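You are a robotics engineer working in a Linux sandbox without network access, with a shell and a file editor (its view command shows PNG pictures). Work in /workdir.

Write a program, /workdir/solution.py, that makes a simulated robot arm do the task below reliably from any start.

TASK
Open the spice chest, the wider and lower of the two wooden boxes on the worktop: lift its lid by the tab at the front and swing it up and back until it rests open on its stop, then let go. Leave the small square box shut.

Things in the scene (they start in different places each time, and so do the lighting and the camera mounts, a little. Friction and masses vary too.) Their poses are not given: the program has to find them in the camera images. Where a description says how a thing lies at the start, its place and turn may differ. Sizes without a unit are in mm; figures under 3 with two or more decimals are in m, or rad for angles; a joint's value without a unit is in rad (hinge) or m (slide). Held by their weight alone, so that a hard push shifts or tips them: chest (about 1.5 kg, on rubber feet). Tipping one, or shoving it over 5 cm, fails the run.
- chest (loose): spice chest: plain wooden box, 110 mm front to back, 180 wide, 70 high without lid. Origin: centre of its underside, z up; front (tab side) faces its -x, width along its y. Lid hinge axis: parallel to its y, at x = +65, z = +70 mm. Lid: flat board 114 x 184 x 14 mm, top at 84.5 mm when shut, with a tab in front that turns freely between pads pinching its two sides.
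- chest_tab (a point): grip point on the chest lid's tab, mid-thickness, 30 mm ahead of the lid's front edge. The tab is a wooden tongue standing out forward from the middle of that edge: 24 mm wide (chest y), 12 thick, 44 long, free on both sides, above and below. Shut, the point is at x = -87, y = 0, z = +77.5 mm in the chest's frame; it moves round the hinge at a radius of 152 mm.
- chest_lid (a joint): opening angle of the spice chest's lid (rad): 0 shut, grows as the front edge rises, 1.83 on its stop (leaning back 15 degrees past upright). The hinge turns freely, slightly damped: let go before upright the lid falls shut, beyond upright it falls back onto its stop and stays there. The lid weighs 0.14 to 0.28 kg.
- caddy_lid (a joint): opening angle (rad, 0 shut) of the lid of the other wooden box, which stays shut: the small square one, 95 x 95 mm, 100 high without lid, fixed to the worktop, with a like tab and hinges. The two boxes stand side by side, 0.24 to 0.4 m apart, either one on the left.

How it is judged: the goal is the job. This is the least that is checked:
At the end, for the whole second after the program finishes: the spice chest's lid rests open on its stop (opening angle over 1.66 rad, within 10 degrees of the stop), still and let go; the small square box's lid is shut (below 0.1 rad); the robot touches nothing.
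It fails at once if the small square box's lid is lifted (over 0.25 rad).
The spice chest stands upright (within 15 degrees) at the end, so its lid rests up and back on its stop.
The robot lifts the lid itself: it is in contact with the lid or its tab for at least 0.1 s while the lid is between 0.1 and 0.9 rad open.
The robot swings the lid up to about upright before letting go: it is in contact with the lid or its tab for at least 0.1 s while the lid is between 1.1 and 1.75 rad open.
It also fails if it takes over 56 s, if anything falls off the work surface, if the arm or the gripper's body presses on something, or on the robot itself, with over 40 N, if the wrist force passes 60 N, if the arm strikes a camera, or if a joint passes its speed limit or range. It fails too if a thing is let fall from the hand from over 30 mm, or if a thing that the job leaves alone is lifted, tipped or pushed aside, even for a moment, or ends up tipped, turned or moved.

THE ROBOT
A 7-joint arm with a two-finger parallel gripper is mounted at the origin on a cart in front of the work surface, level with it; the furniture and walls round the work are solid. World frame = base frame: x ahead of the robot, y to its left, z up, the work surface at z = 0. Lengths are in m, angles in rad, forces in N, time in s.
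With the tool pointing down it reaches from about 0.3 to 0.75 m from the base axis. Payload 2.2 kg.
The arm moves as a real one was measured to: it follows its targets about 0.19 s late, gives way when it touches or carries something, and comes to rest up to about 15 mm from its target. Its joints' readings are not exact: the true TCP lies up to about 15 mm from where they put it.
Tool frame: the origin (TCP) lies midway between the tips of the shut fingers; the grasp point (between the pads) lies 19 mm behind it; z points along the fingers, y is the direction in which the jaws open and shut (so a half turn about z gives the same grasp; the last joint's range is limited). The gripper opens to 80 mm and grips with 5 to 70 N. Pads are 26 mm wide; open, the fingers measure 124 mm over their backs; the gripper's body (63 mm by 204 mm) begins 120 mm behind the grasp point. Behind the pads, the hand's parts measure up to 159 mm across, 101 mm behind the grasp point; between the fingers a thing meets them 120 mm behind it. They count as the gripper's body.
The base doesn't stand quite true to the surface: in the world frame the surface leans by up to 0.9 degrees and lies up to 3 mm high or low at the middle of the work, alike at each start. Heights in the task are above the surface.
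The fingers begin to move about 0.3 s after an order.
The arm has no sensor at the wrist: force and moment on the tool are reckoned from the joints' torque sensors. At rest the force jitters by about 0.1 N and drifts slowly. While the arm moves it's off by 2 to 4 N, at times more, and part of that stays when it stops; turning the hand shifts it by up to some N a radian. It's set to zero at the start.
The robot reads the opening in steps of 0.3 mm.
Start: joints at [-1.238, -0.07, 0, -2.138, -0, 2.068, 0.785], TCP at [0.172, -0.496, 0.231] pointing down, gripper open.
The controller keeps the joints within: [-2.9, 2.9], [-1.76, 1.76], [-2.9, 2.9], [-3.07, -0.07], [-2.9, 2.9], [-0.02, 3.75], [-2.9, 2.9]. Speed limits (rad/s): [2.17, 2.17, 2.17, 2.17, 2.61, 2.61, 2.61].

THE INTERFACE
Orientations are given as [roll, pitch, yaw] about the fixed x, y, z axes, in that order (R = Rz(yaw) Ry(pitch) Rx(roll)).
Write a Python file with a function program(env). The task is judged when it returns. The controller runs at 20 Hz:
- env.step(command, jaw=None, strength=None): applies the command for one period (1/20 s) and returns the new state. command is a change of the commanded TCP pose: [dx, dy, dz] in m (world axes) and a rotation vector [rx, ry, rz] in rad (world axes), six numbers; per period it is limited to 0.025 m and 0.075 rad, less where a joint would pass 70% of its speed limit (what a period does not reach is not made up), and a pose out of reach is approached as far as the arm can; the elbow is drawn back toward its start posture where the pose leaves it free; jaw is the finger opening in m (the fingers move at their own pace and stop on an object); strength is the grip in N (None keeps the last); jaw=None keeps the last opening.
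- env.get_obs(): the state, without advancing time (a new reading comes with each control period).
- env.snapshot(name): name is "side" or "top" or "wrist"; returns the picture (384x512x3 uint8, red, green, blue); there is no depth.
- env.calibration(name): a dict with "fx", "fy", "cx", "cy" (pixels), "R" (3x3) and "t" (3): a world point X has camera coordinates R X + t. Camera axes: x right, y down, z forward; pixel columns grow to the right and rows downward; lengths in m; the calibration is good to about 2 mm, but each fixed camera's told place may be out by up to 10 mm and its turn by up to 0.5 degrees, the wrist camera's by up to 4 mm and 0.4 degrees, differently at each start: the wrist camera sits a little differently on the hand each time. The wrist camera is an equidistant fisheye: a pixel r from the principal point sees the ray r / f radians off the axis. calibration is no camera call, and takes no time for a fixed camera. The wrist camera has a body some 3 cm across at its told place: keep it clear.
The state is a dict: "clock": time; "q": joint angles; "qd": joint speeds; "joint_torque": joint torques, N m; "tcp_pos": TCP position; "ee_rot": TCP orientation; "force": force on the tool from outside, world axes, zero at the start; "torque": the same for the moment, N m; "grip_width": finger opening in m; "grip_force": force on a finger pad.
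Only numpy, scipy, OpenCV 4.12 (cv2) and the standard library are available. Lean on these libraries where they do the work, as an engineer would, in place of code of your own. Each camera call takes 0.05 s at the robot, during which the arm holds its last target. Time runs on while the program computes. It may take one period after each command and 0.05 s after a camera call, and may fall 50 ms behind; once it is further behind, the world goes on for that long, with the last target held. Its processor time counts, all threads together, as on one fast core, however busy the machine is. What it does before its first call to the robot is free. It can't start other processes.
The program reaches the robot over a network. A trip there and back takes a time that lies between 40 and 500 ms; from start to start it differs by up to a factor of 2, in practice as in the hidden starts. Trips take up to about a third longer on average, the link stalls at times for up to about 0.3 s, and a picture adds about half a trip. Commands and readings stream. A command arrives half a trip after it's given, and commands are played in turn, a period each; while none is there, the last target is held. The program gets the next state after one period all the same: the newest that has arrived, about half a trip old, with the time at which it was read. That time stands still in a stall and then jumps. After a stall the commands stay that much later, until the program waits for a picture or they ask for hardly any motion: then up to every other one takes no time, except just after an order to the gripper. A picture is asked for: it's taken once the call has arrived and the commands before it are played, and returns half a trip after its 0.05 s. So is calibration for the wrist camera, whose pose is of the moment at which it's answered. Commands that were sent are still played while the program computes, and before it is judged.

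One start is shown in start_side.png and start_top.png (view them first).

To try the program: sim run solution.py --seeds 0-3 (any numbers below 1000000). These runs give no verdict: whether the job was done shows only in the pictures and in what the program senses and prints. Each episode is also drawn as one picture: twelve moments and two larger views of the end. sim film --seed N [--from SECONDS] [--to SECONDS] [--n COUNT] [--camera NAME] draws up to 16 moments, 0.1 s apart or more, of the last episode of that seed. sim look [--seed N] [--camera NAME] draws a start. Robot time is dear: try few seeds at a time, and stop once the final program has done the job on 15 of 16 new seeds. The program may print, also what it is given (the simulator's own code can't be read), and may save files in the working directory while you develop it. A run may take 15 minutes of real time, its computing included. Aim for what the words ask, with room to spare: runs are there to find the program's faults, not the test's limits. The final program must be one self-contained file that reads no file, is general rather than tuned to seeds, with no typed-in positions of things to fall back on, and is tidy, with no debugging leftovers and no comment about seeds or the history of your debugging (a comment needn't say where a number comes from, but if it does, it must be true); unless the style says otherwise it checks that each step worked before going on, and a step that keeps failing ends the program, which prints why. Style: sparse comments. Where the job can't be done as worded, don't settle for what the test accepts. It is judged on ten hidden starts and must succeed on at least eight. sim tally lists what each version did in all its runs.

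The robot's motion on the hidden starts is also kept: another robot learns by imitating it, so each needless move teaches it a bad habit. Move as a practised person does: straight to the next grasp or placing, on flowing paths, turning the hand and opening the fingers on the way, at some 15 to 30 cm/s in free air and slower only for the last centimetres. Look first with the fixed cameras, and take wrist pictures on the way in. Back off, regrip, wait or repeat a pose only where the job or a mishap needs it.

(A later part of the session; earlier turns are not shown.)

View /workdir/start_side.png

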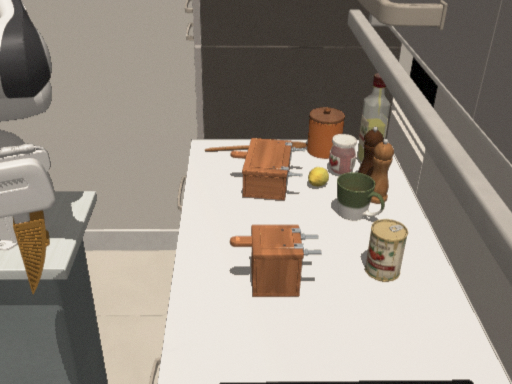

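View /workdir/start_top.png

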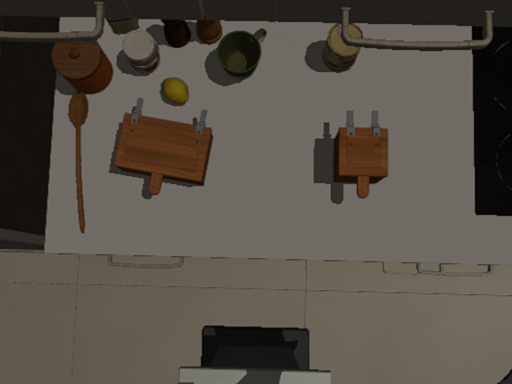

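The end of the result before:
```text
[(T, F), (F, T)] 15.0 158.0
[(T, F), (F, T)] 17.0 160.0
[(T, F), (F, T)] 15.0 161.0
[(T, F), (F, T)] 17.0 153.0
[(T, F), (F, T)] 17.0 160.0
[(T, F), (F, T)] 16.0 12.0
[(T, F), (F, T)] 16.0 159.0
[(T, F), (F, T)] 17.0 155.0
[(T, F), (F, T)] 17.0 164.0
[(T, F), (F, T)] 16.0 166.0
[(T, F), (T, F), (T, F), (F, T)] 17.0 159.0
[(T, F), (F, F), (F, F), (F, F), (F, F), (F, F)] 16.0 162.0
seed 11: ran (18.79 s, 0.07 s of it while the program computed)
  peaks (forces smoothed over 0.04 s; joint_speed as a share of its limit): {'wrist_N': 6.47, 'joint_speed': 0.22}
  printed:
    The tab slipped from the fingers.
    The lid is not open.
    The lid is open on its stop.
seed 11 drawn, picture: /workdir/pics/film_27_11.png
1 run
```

```bash
cd /workdir; cat solution.py; python3 - <<'E'
import pickle,glob
from solution import *
# chest shift: align the lower body in the first and last side pictures
for f in sorted(glob.glob('data/r*.pkl'))[2:]:
    o0,L,P,C=pickle.load(open(f,'rb'));S=[p[1] for p in P if p[0]=='side']
    sc,g=search_chest(View([p for p in P if p[0]=='top'][0][1],C['top']))
    v=View(S[0],C['side']);pts=g(np.array([[x,y,z] for x in(-.075,.07) for y in (-.11,-.09) for z in (-.005,.04)]))
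    m=np.zeros((384,512),np.uint8);cv2.fillConvexPoly(m,cv2.convexHull(v.project(pts).astype(np.int32)),1)
    A,B=[cv2.cvtColor(s,cv2.COLOR_RGB2HSV)[...,1].astype('f4') for s in (S[0],S[-1])]
    try: w=cv2.findTransformECC(A,B,np.eye(2,3,dtype='f4'),cv2.MOTION_TRANSLATION,(3,50,1e-4),m,3)[1];print((w[:,2]*v.pose(g.pos)[2]/v.focal[0]*1000).round(1),'mm, chest y %.2f'%g.pos[1])
    except Exception: print('fail')
E
sim run solution.py --seeds 100-107
```

```text
"""Open the spice chest: pinch the sides of its tab and carry it round the hinge."""
import cv2
import numpy as np
from scipy.ndimage import map_coordinates
from scipy.optimize import least_squares
from scipy.spatial.transform import Rotation, Slerp


def box(x, y, z0, z1):
    return np.array([[a, b, c] for a in (-x, x) for b in (-y, y) for c in (z0, z1)])


# Chest frame
LID_TOP = 0.0845
TAB = np.array([-0.087, 0.0, 0.0775])
HINGE = np.array([0.065, 0.0, 0.070])
BODY_SHAPE = box(0.055, 0.090, 0.002, 0.070)
LID_SHAPE = box(0.057, 0.092, 0.0705, LID_TOP)
TAB_OUTLINE = [(-0.057, 0.012), (-0.057, -0.012)] + [
    (-0.089 - 0.012 * np.cos(a), 0.012 * np.sin(a)) for a in np.linspace(-np.pi / 2, np.pi / 2, 7)]
TAB_SHAPE = np.array([[x, y, z] for x, y in TAB_OUTLINE for z in (0.0715, 0.0835)])
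SHUT_CHEST = (BODY_SHAPE, LID_SHAPE, TAB_SHAPE)
STOP_ANGLE = 1.83

PERIOD = 0.05
PINCH_DEPTH = 0.015  # fingertips beyond the grip point
STANDOFF = 0.085
CLEAR_JAW = 0.056
TAB_JAW = (0.017, 0.028)
GRIP = 12.0
ATTEMPTS = 3


class Pose:
    def __init__(self, pos, rot):
        self.pos, self.rot = np.array(pos, float), rot

    def __call__(self, points):
        return self.rot.apply(points) + self.pos

    def __mul__(self, other):
        return Pose(self(other.pos), self.rot * other.rot)

    def inv(self):
        return Pose(-self.rot.inv().apply(self.pos), self.rot.inv())


class View:
    """A picture with its camera; `pose` takes world points into the camera frame."""

    def __init__(self, image, cal, pose=None, fisheye=False):
        self.image = image.astype(np.float32)
        self.focal = np.array([cal["fx"], cal["fy"]])
        self.centre = np.array([cal["cx"], cal["cy"]])
        self.pose = pose or Pose(cal["t"], Rotation.from_matrix(cal["R"]))
        self.fisheye = fisheye
        hue, sat, val = cv2.split(cv2.cvtColor(cv2.GaussianBlur(image, (3, 3), 0), cv2.COLOR_RGB2HSV))
        self.coloured = (sat > 85) & (val > 12)
        self.wood = self.coloured & ((hue <= 21) | (hue >= 175))

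    def rays(self, points):
        p = self.pose(points)
        return p[:, :2] / p[:, 2:]

    def project(self, points):
        xy = self.rays(points)
        if self.fisheye:
            r = np.linalg.norm(xy, axis=1, keepdims=True) + 1e-9
            xy = xy * np.arctan(r) / r
        return xy * self.focal + self.centre


def sample(image, uv):
    return map_coordinates(image, [uv[..., 1], uv[..., 0]], order=1, cval=np.nan, output=float)


def search_chest(view):
    """Match the lid's plan against the wood seen in the plane of the lid."""
    cell, half = 0.003, 45
    xs, ys = np.arange(0.15, 0.95, cell), np.arange(-0.6, 0.6, cell)
    grid = np.stack(np.meshgrid(xs, ys, [LID_TOP], indexing="ij"), -1).reshape(-1, 3)
    uv = view.project(grid).reshape(len(xs), len(ys), 2).astype(np.float32)
    plan = cv2.remap(view.wood.astype(np.float32), uv, None, cv2.INTER_LINEAR)
    best = (-np.inf, None)
    for yaw in np.radians(np.arange(-84, 85, 6)):
        rot = Rotation.from_euler("z", yaw)
        shape = np.zeros((2 * half + 1, 2 * half + 1), np.uint8)
        for part in (LID_SHAPE, TAB_SHAPE):
            corners = np.round(rot.apply(part)[:, 1::-1] / cell + half).astype(np.int32)
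            cv2.fillConvexPoly(shape, cv2.convexHull(corners), 1)
        rim = cv2.dilate(shape, cv2.getStructuringElement(cv2.MORPH_ELLIPSE, (15, 15))) - shape
        template = (shape / shape.sum() - rim / rim.sum()).astype(np.float32)
        _, score, _, (j, i) = cv2.minMaxLoc(cv2.matchTemplate(plan, template, cv2.TM_CCORR))
        if score > best[0]:
            best = (score, Pose([xs[i + half], ys[j + half], 0.0], rot))
    return best


def outline(view, pose, parts, spacing=0.004):
    """Model points on the silhouette of convex parts, with outward normals in the picture."""
    flats = [view.rays(pose(part)).astype(np.float32) for part in parts]
    orders = [cv2.convexHull(flat, returnPoints=False).ravel() for flat in flats]
    points, along = [], []
    for k, (part, order) in enumerate(zip(parts, orders)):
        others = [flats[m][orders[m]] for m in range(len(parts)) if m != k]
        for a, b in zip(part[order], part[np.roll(order, -1)]):
            n = int(round(np.linalg.norm(b - a) / spacing))
            edge = a + np.outer((np.arange(n) + 0.5) / max(n, 1), b - a)
            for point, ray in zip(edge, view.rays(pose(edge)).tolist()):
                if all(cv2.pointPolygonTest(hull, ray, False) < 0 for hull in others):
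                    points.append(point)
                    along.append(b - a)
    points = np.array(points)
    uv = view.project(pose(points))
    tangent = view.project(pose(points + 0.01 * np.array(along))) - uv
    tangent /= np.linalg.norm(tangent, axis=1, keepdims=True)
    return points, uv, tangent[:, ::-1] * [1, -1]


def find_edges(view, mask, uv, normal, reach):
    """Nearest change from `mask` to uncoloured ground along each normal, to a fraction of a pixel."""
    steps = np.arange(-reach - 2, reach + 3)
    line = uv[:, None] + steps[:, None] * normal[:, None]
    inner = sample(mask.astype(np.float32), line) > 0.5
    outer = sample(view.coloured.astype(np.float32), line) < 0.5
    change = inner[:, :-4] & ~outer[:, 1:-3] & outer[:, 2:-2] & outer[:, 3:-1] & outer[:, 4:]
    offsets = steps[2:-2] - 0.5
    nearest = np.argmin(np.where(change, np.abs(offsets), np.inf), axis=1)
    edge = uv + offsets[nearest, None] * normal
    across = np.linspace(-2.5, 2.5, 11)
    line = edge[:, None] + across[:, None] * normal[:, None]
    colour = np.stack([sample(view.image[..., c], line) for c in range(3)], -1)
    contrast = colour[:, 0] - colour[:, -1]
    share = np.einsum("nkc,nc->nk", colour - colour[:, -1:], contrast) / ((contrast ** 2).sum(1)[:, None] + 1)
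    shift = np.trapezoid(np.clip(share, 0, 1), across, axis=1) + across[0]
    return edge + shift[:, None] * normal, change.any(axis=1) & np.isfinite(shift)


def fit_chest(view, mask, guess, spread, reaches):
    """Fit the shut chest's pose to its silhouette; returns it with the share of the outline that agrees."""
    def moved(x):
        return Pose(guess.pos + x[:3], Rotation.from_rotvec(x[3:]) * guess.rot)

    x = np.zeros(6)
    for reach in reaches:
        points, uv, normal = outline(view, moved(x), SHUT_CHEST)
        edge, seen = find_edges(view, mask, uv, normal, reach)
        if seen.sum() < 10:
            return guess, 0.0

        def misfit(x):
            return ((view.project(moved(x)(points[seen])) - edge[seen]) * normal[seen]).sum(1)

        def cost(x):
            r, soft = misfit(x), reach / 8
            return np.r_[np.sign(r) * soft * np.sqrt(np.log1p((r / soft) ** 2)), x / spread]

        x = least_squares(cost, x, x_scale=spread, max_nfev=12, ftol=1e-3).x
    return moved(x), np.sum(np.abs(misfit(x)) < 1.5) / len(points)

def lid_pose(angle):
    rot = Rotation.from_euler("y", angle)
    return Pose(HINGE - rot.apply(HINGE), rot)


def locate_chest(env):
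    for _ in range(ATTEMPTS):
        view = View(env.snapshot("top"), env.calibration("top"))
        score, guess = search_chest(view)
        spread = np.array([0.02, 0.02, 1e-4, 1e-4, 1e-4, 0.2])
        chest, agreement = fit_chest(view, view.wood, guess, spread, reaches=(6, 3))
        if score > 0.65 and agreement > 0.6:
            return chest
    return None


def is_wood(view, pose, start, end):
    """Whether the picture shows wood along a line given in the frame `pose`."""
    uv = view.project(pose(np.linspace(start, end, 40)))
    return np.mean(sample(view.wood.astype(np.float32), uv) > 0.5) > 0.85


def refine_chest(view, guess):
    spread = np.array([0.02, 0.02, 0.01, 0.01, 0.01, 0.05])
    chest, agreement = fit_chest(view, view.coloured, guess, spread, reaches=(64, 32, 12, 6, 4))
    shut = is_wood(view, chest, [TAB[0], 0, LID_TOP], [0, 0, LID_TOP])
    return chest if shut and agreement > 0.55 else None


def lid_is_open(view, chest):
    """Whether the lid's front edge is seen at about the place it has on the stop."""
    return any(is_wood(view, chest * lid_pose(angle), [-0.057, -0.08, TAB[2]], [-0.057, 0.08, TAB[2]])
               for angle in STOP_ANGLE + np.linspace(-0.12, 0.12, 7))


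def progress(length, speed, ramp):
    """Share of a path covered after each period: a cruise between smooth ramps."""
    cruise = np.ones(max(int(np.ceil(length / speed / PERIOD)), 1))
    rate = np.convolve(cruise, np.hanning(round(ramp / PERIOD) + 2)[1:-1])
    return np.cumsum(rate) / rate.sum()


class Arm:
    def __init__(self, env):
        self.env = env
        self.camera = env.calibration("wrist")
        self.state = env.get_obs()
        self.target = self.hand
        self.mount = Pose(self.camera["t"], Rotation.from_matrix(self.camera["R"])) * self.hand

    @property
    def hand(self):
        return Pose(self.state["tcp_pos"], Rotation.from_euler("xyz", self.state["ee_rot"]))

    @property
    def opening(self):
        return self.state["grip_width"]

    def send(self, pose, jaw=None):
        turn = (pose.rot * self.target.rot.inv()).as_rotvec()
        self.state = self.env.step(np.r_[pose.pos - self.target.pos, turn], jaw=jaw, strength=GRIP)
        self.target = pose

    def hold(self, seconds, jaw=None, until=lambda: False):
        for _ in range(round(seconds / PERIOD)):
            self.send(self.target, jaw)
            if until():
                return True
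        return False

    def follow(self, path, rot, speed, ramp, jaw=None):
        """Run along path(0..1) while turning the hand to `rot`."""
        length = np.linalg.norm(np.diff([path(s) for s in np.linspace(0, 1, 20)], axis=0), axis=1).sum()
        turn = Slerp([0, 1], Rotation.concatenate([self.target.rot, rot]))
        for s in np.minimum(progress(length, speed, ramp), 1):
            self.send(Pose(path(s), turn(s)), jaw)

    def move(self, goal, speed, jaw=None):
        start = self.target.pos
        self.follow(lambda s: start + s * (goal.pos - start), goal.rot, speed, 0.45, jaw)

    def sweep(self, goal, speed, jaw=None):
        """Curve round the base so the arm does not fold up, and stay high until near the goal."""
        start, end = (np.array([np.hypot(x, y), np.arctan2(y, x), z]) for x, y, z in (self.target.pos, goal.pos))

        def path(s):
            radius, bearing, z = start + (end - start) * [s, s, s ** 3]
            return np.array([radius * np.cos(bearing), radius * np.sin(bearing), z])

        self.follow(path, goal.rot, speed, 0.7, jaw)

    def look(self):
        self.hold(0.15)
        image = self.env.snapshot("wrist")
        self.state = self.env.get_obs()
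        # Commands are relative, so counting on from the measured pose cancels the arm's sag.
        self.target = self.hand
        return View(image, self.camera, self.mount * self.hand.inv(), fisheye=True)


def grip_pose(chest, angle=0.0):
    """Hand pinching the tab; it leans back as the lid rises, to clear the wall cabinets."""
    rot = Rotation.from_euler("xy", [np.pi, -(0.1 + 0.2 * angle)])
    return chest * Pose(lid_pose(angle)(TAB) + rot.apply([0, 0, PINCH_DEPTH]), rot)


def drawn_back(pose):
    return Pose(pose([0, 0, -STANDOFF]), pose.rot)


def holds_tab(arm):
    return TAB_JAW[0] < arm.opening < TAB_JAW[1]


def pinch_tab(arm, chest):
    arm.move(grip_pose(chest), 0.16)
    return arm.hold(2.0, jaw=0.0, until=lambda: arm.state["grip_force"] > GRIP / 2) and holds_tab(arm)


def swing_lid(arm, chest):
    for s in progress(STOP_ANGLE * np.linalg.norm(TAB - HINGE), 0.13, 0.6):
        arm.send(grip_pose(chest, s * STOP_ANGLE))
        if not holds_tab(arm):
            return False
    return True


def let_go(arm):
    opened = arm.hold(2.5, jaw=CLEAR_JAW, until=lambda: arm.opening > TAB_JAW[1] and arm.state["grip_force"] < 1)
    if opened:
        arm.move(drawn_back(arm.target), 0.2)
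    return opened


def program(env):
    arm = Arm(env)
    chest = locate_chest(env)
    if chest is None:
        print("Stopped: the top camera shows no shut spice chest.")
        return
    arm.sweep(drawn_back(grip_pose(chest)), 0.3, jaw=CLEAR_JAW)

    for attempt in range(ATTEMPTS):
        if attempt:
            arm.move(drawn_back(grip_pose(chest)), 0.2)
        refined = refine_chest(arm.look(), chest)
        if refined is None:
            print("The wrist camera does not show the shut chest.")
            continue
        chest = refined
        if not pinch_tab(arm, chest):
            print("The fingers missed the tab.")
        elif not swing_lid(arm, chest):
            print("The tab slipped from the fingers.")
        if not let_go(arm):
            print("Stopped: the fingers do not open.")
            return
        if lid_is_open(arm.look(), chest):
            print("The lid is open on its stop.")
            return
        print("The lid is not open.")
    print(f"Stopped: {ATTEMPTS} attempts failed.")
[-0.4 -0.1] mm, chest y -0.07
[0.3 0.1] mm, chest y -0.16
[0.7 0.1] mm, chest y 0.17
[0.7 0.4] mm, chest y 0.24
[0.1 0.3] mm, chest y -0.16
[ 0.  -0.1] mm, chest y 0.13
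[3.  0.9] mm, chest y -0.17
[-0.   0.1] mm, chest y 0.16
[3.7 1.1] mm, chest y -0.14
[-1.6  0.6] mm, chest y 0.14
[0.1 0. ] mm, chest y 0.23
seed 100: ran (12.25 s, 0.07 s of it while the program computed)
  peaks (forces smoothed over 0.04 s; joint_speed as a share of its limit): {'wrist_N': 5.09, 'joint_speed': 0.2}
  printed:
    The lid is open on its stop.
seed 101: ran (12.39 s, 0.07 s of it while the program computed)
  peaks (forces smoothed over 0.04 s; joint_speed as a share of its limit): {'wrist_N': 6.53, 'joint_speed': 0.2}
  printed:
    The lid is open on its stop.
seed 102: ran (12.37 s, 0.07 s of it while the program computed)
  peaks (forces smoothed over 0.04 s; joint_speed as a share of its limit): {'wrist_N': 6.14, 'joint_speed': 0.2}
  printed:
    The lid is open on its stop.
seed 103: ran (11.0 s, 0.07 s of it while the program computed)
  peaks (forces smoothed over 0.04 s; joint_speed as a share of its limit): {'wrist_N': 7.69, 'joint_speed': 0.17}
  printed:
    The lid is open on its stop.
seed 104: ran (12.78 s, 0.07 s of it while the program computed)
  peaks (forces smoothed over 0.04 s; joint_speed as a share of its limit): {'wrist_N': 5.58, 'joint_speed': 0.21}
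  printed:
    The lid is open on its stop.
seed 105: ran (12.6 s, 0.07 s of it while the program computed)
  peaks (forces smoothed over 0.04 s; joint_speed as a share of its limit): {'wrist_N': 6.72, 'joint_speed': 0.21}
  printed:
    The lid is open on its stop.
seed 106: ran (11.92 s, 0.07 s of it while the program computed)
  peaks (forces smoothed over 0.04 s; joint_speed as a share of its limit): {'wrist_N': 6.66, 'joint_speed': 0.21}
  printed:
    The lid is open on its stop.
seed 107: ran (13.12 s, 0.07 s of it while the program computed)
  peaks (forces smoothed over 0.04 s; joint_speed as a share of its limit): {'wrist_N': 6.29, 'joint_speed': 0.22}
  printed:
    The lid is open on its stop.
seed 100 drawn, picture: /workdir/pics/film_35_100.png
seed 101 drawn, picture: /workdir/pics/film_35_101.png
seed 102 drawn, picture: /workdir/pics/film_35_102.png
seed 103 drawn, picture: /workdir/pics/film_35_103.png
seed 104 drawn, picture: /workdir/pics/film_35_104.png
seed 105 drawn, picture: /workdir/pics/film_35_105.png
seed 106 drawn, picture: /workdir/pics/film_35_106.png
seed 107 drawn, picture: /workdir/pics/film_35_107.png
8 run
```

```bash
cd /workdir; python3 - <<'E'
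s=open('solution.py').read()
s=s.replace("/ len(points)\n\ndef lid_pose","/ len(points)\n\n\ndef lid_pose")
open('solution.py','w').write(s)
E
sim run solution.py --seeds 108-115 | grep -v drawn; python3 - <<'E'
import cv2,glob,numpy as np
for k,b in enumerate((100,108)):
    I=[cv2.resize(cv2.imread(glob.glob('pics/film_*_%d.png'%s)[0])[675:],None,fx=.8,fy=.8,interpolation=cv2.INTER_AREA) for s in range(b,b+8)]
    cv2.imwrite('pics/end%d.png'%k,np.vstack([np.hstack(I[i:i+2]) for i in range(0,8,2)]))
E
sim tally | tail -20
```

View /workdir/pics/end0.png

View /workdir/pics/end1.png

```text
seed 108: ran (12.49 s, 0.08 s of it while the program computed)
  peaks (forces smoothed over 0.04 s; joint_speed as a share of its limit): {'wrist_N': 6.99, 'joint_speed': 0.21}
  printed:
    The lid is open on its stop.
seed 109: ran (11.85 s, 0.08 s of it while the program computed)
  peaks (forces smoothed over 0.04 s; joint_speed as a share of its limit): {'wrist_N': 6.0, 'joint_speed': 0.22}
  printed:
    The lid is open on its stop.
seed 110: ran (11.35 s, 0.1 s of it while the program computed)
  peaks (forces smoothed over 0.04 s; joint_speed as a share of its limit): {'wrist_N': 7.25, 'joint_speed': 0.2}
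  printed:
    The lid is open on its stop.
seed 111: ran (12.36 s, 0.08 s of it while the program computed)
  peaks (forces smoothed over 0.04 s; joint_speed as a share of its limit): {'wrist_N': 7.41, 'joint_speed': 0.21}
  printed:
    The lid is open on its stop.
seed 112: ran (12.6 s, 0.07 s of it while the program computed)
  peaks (forces smoothed over 0.04 s; joint_speed as a share of its limit): {'wrist_N': 5.9, 'joint_speed': 0.22}
  printed:
    The lid is open on its stop.
seed 113: ran (11.97 s, 0.07 s of it while the program computed)
  peaks (forces smoothed over 0.04 s; joint_speed as a share of its limit): {'wrist_N': 6.39, 'joint_speed': 0.22}
  printed:
    The lid is open on its stop.
seed 114: ran (10.94 s, 0.07 s of it while the program computed)
  peaks (forces smoothed over 0.04 s; joint_speed as a share of its limit): {'wrist_N': 7.39, 'joint_speed': 0.2}
  printed:
    The lid is open on its stop.
seed 115: ran (10.95 s, 0.07 s of it while the program computed)
  peaks (forces smoothed over 0.04 s; joint_speed as a share of its limit): {'wrist_N': 6.42, 'joint_speed': 0.25}
  printed:
    The lid is open on its stop.
8 run
version 1, probe.py: 12 runs, on seeds 0-11; peak wrist force 0 N, highest fall 0 mm, largest shift of a thing to be left alone 0 mm
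version 2, probe2.py: 2 runs, on seeds 1-2; peak wrist force 1 N, highest fall 0 mm, largest shift of a thing to be left alone 0 mm
version 3, dev.py: 2 runs, on seeds 1-2; peak wrist force 9 N, highest fall 0 mm, largest shift of a thing to be left alone 0 mm
version 4, dev.py: 4 runs, on seeds 1-4; peak wrist force 6 N, highest fall 0 mm, largest shift of a thing to be left alone 0 mm
version 5, dev2.py: 4 runs, on seeds 5-8; peak wrist force 7 N, highest fall 0 mm, largest shift of a thing to be left alone 0 mm
version 6, miss.py: 1 runs, on seeds 9; peak wrist force 6 N, highest fall 0 mm, largest shift of a thing to be left alone 0 mm
version 7, slip.py: 1 runs, on seeds 10; peak wrist force 7 N, highest fall 0 mm, largest shift of a thing to be left alone 0 mm
version 8, slip.py: 1 runs, on seeds 11; peak wrist force 6 N, highest fall 0 mm, largest shift of a thing to be left alone 0 mm
version 9, solution.py: 8 runs, on seeds 100-107; peak wrist force 8 N, highest fall 0 mm, largest shift of a thing to be left alone 0 mm
version 10, solution.py as it stands: 8 runs, on seeds 108-115; peak wrist force 7 N, highest fall 0 mm, largest shift of a thing to be left alone 1 mm
```

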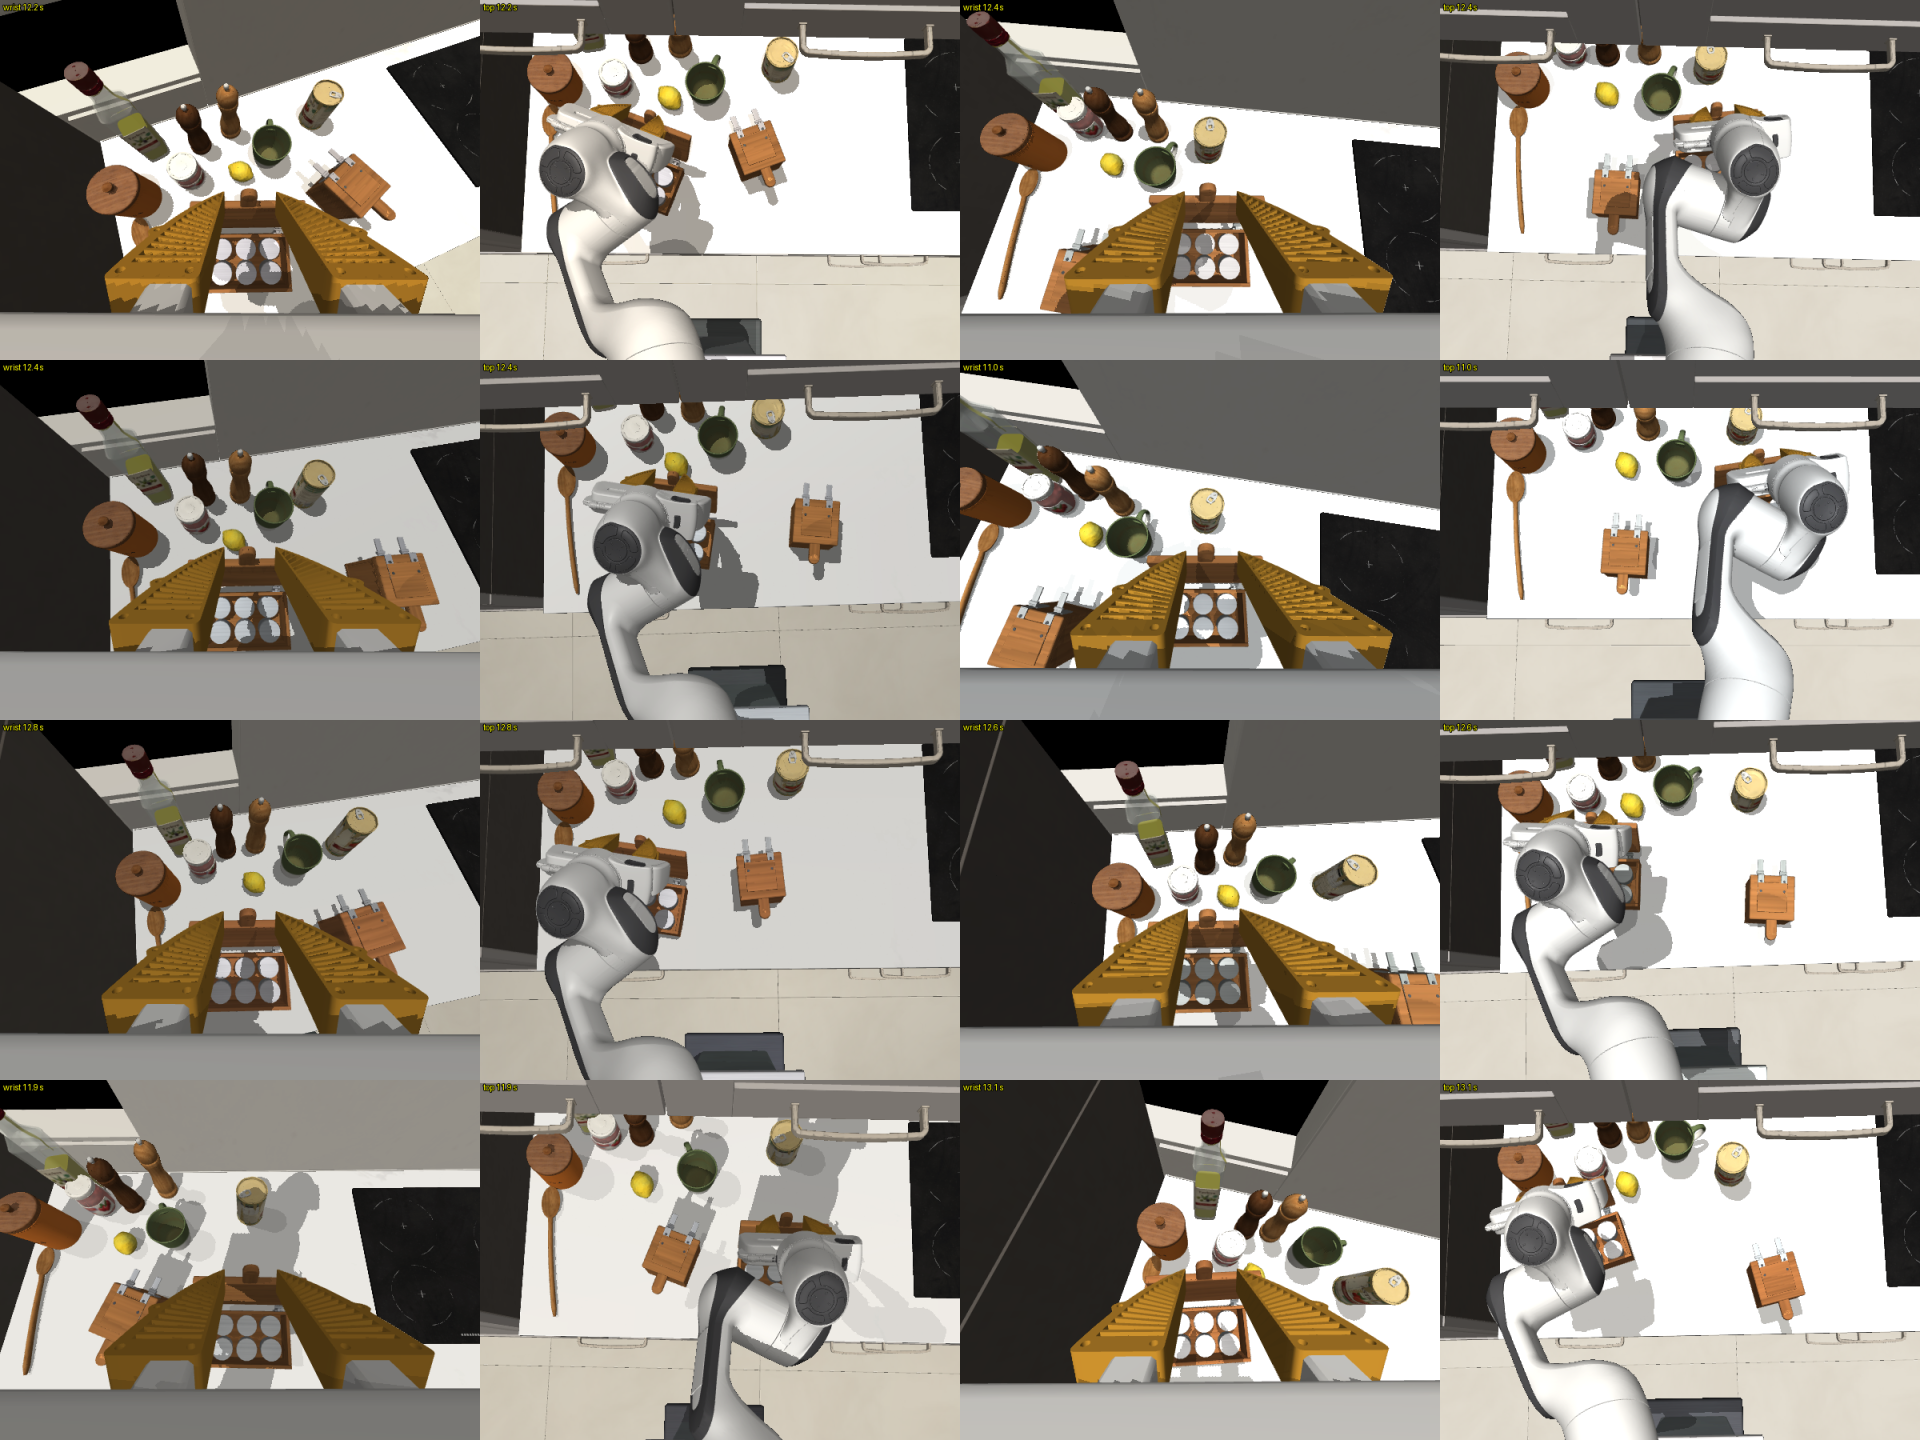

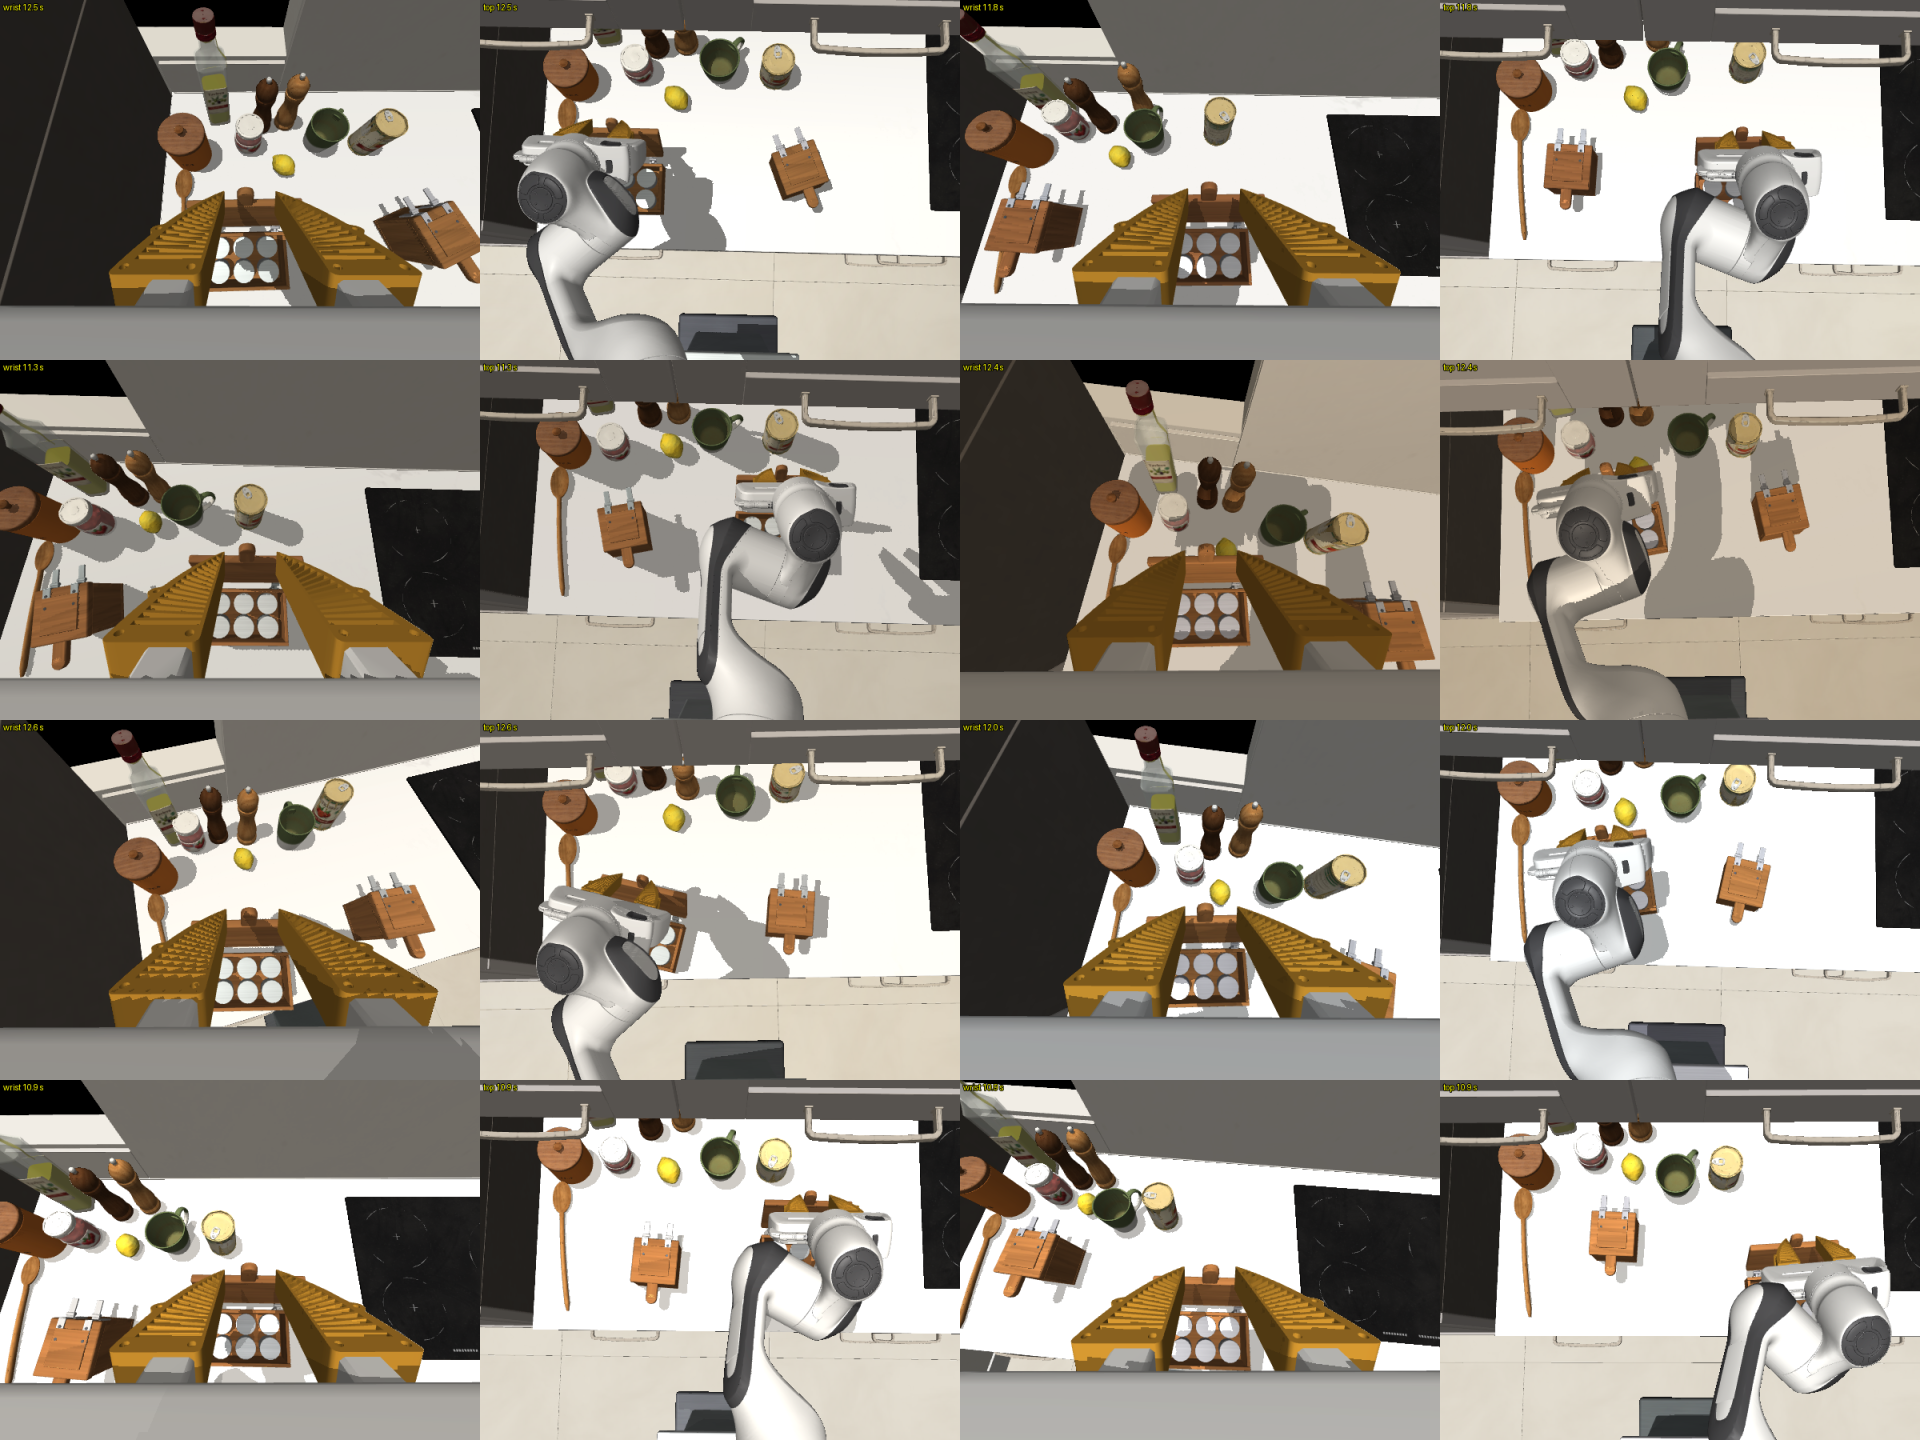

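```bash
cd /workdir; for s in 108 111 112; do sim film --seed $s --from 0 --to 12 --n 4 --camera top; done; sim film --seed 111 --from 5 --to 11 --n 9 --camera side; python3 -c "
import cv2,glob,os
for f in sorted(glob.glob('pics/*'),key=os.path.getmtime)[-4:]: print(f,cv2.imread(f).shape)"
```

```text
picture: /workdir/pics/part_0_108.png
picture: /workdir/pics/part_1_111.png
picture: /workdir/pics/part_2_112.png
picture: /workdir/pics/part_3_111.png
pics/part_0_108.png (900, 1200, 3)
pics/part_1_111.png (900, 1200, 3)
pics/part_2_112.png (900, 1200, 3)
pics/part_3_111.png (900, 1200, 3)
```

View /workdir/pics/part_1_111.png

View /workdir/pics/part_3_111.png

View /workdir/pics/part_0_108.png

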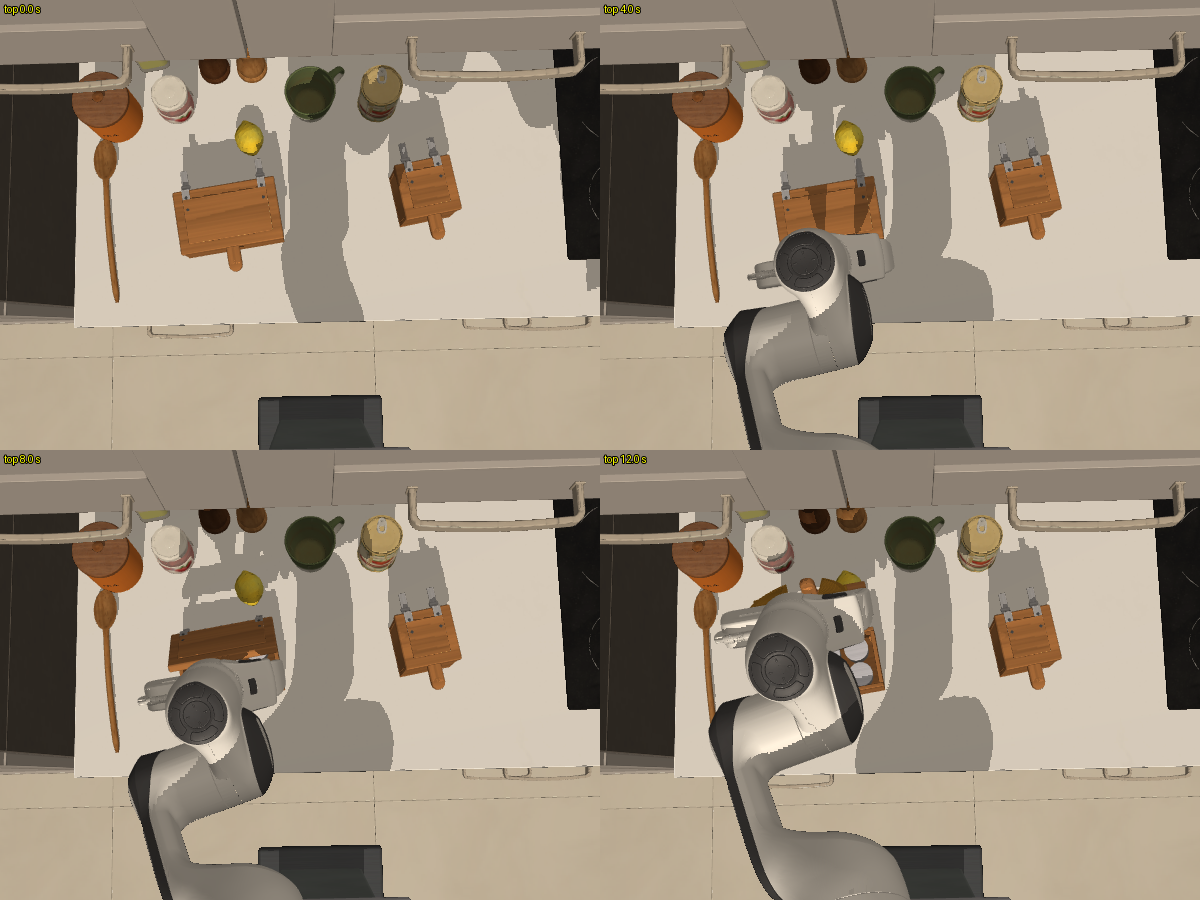

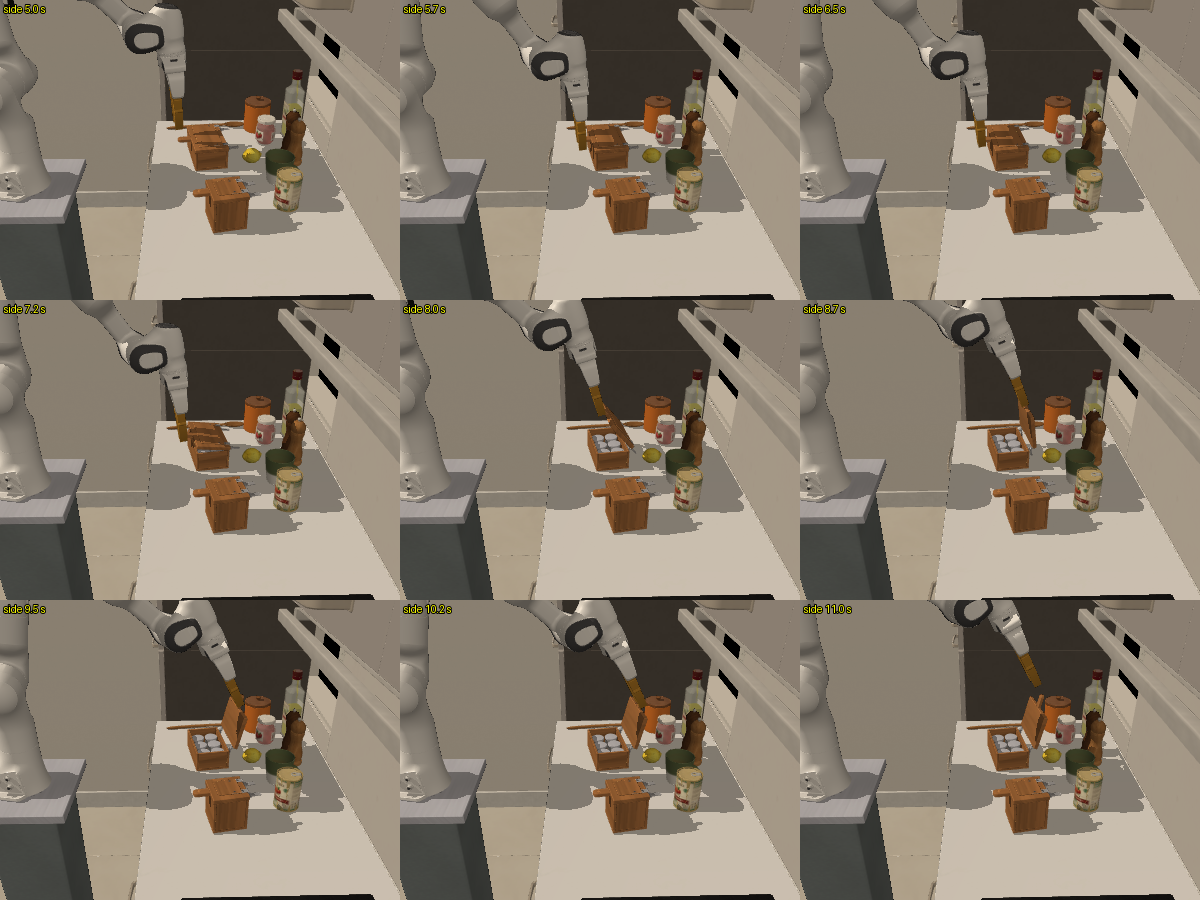

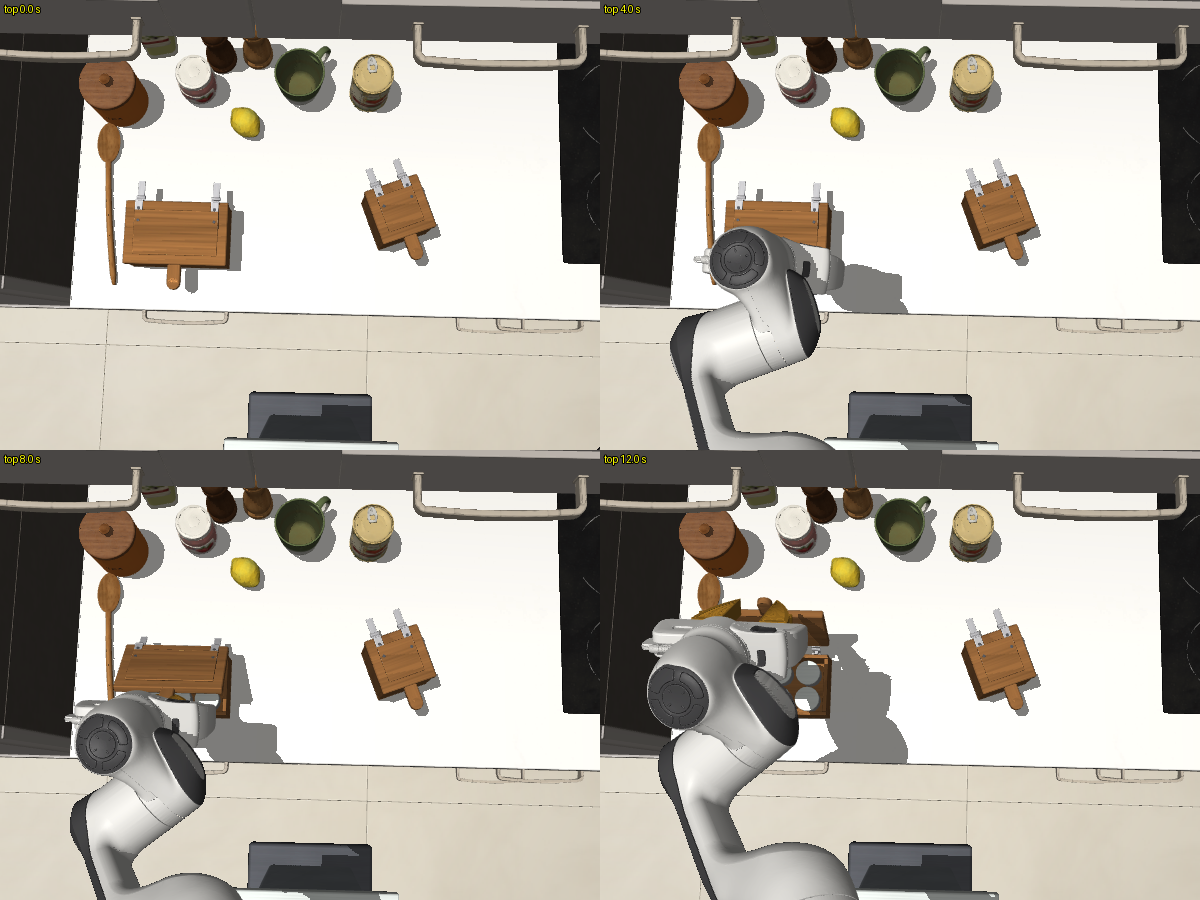

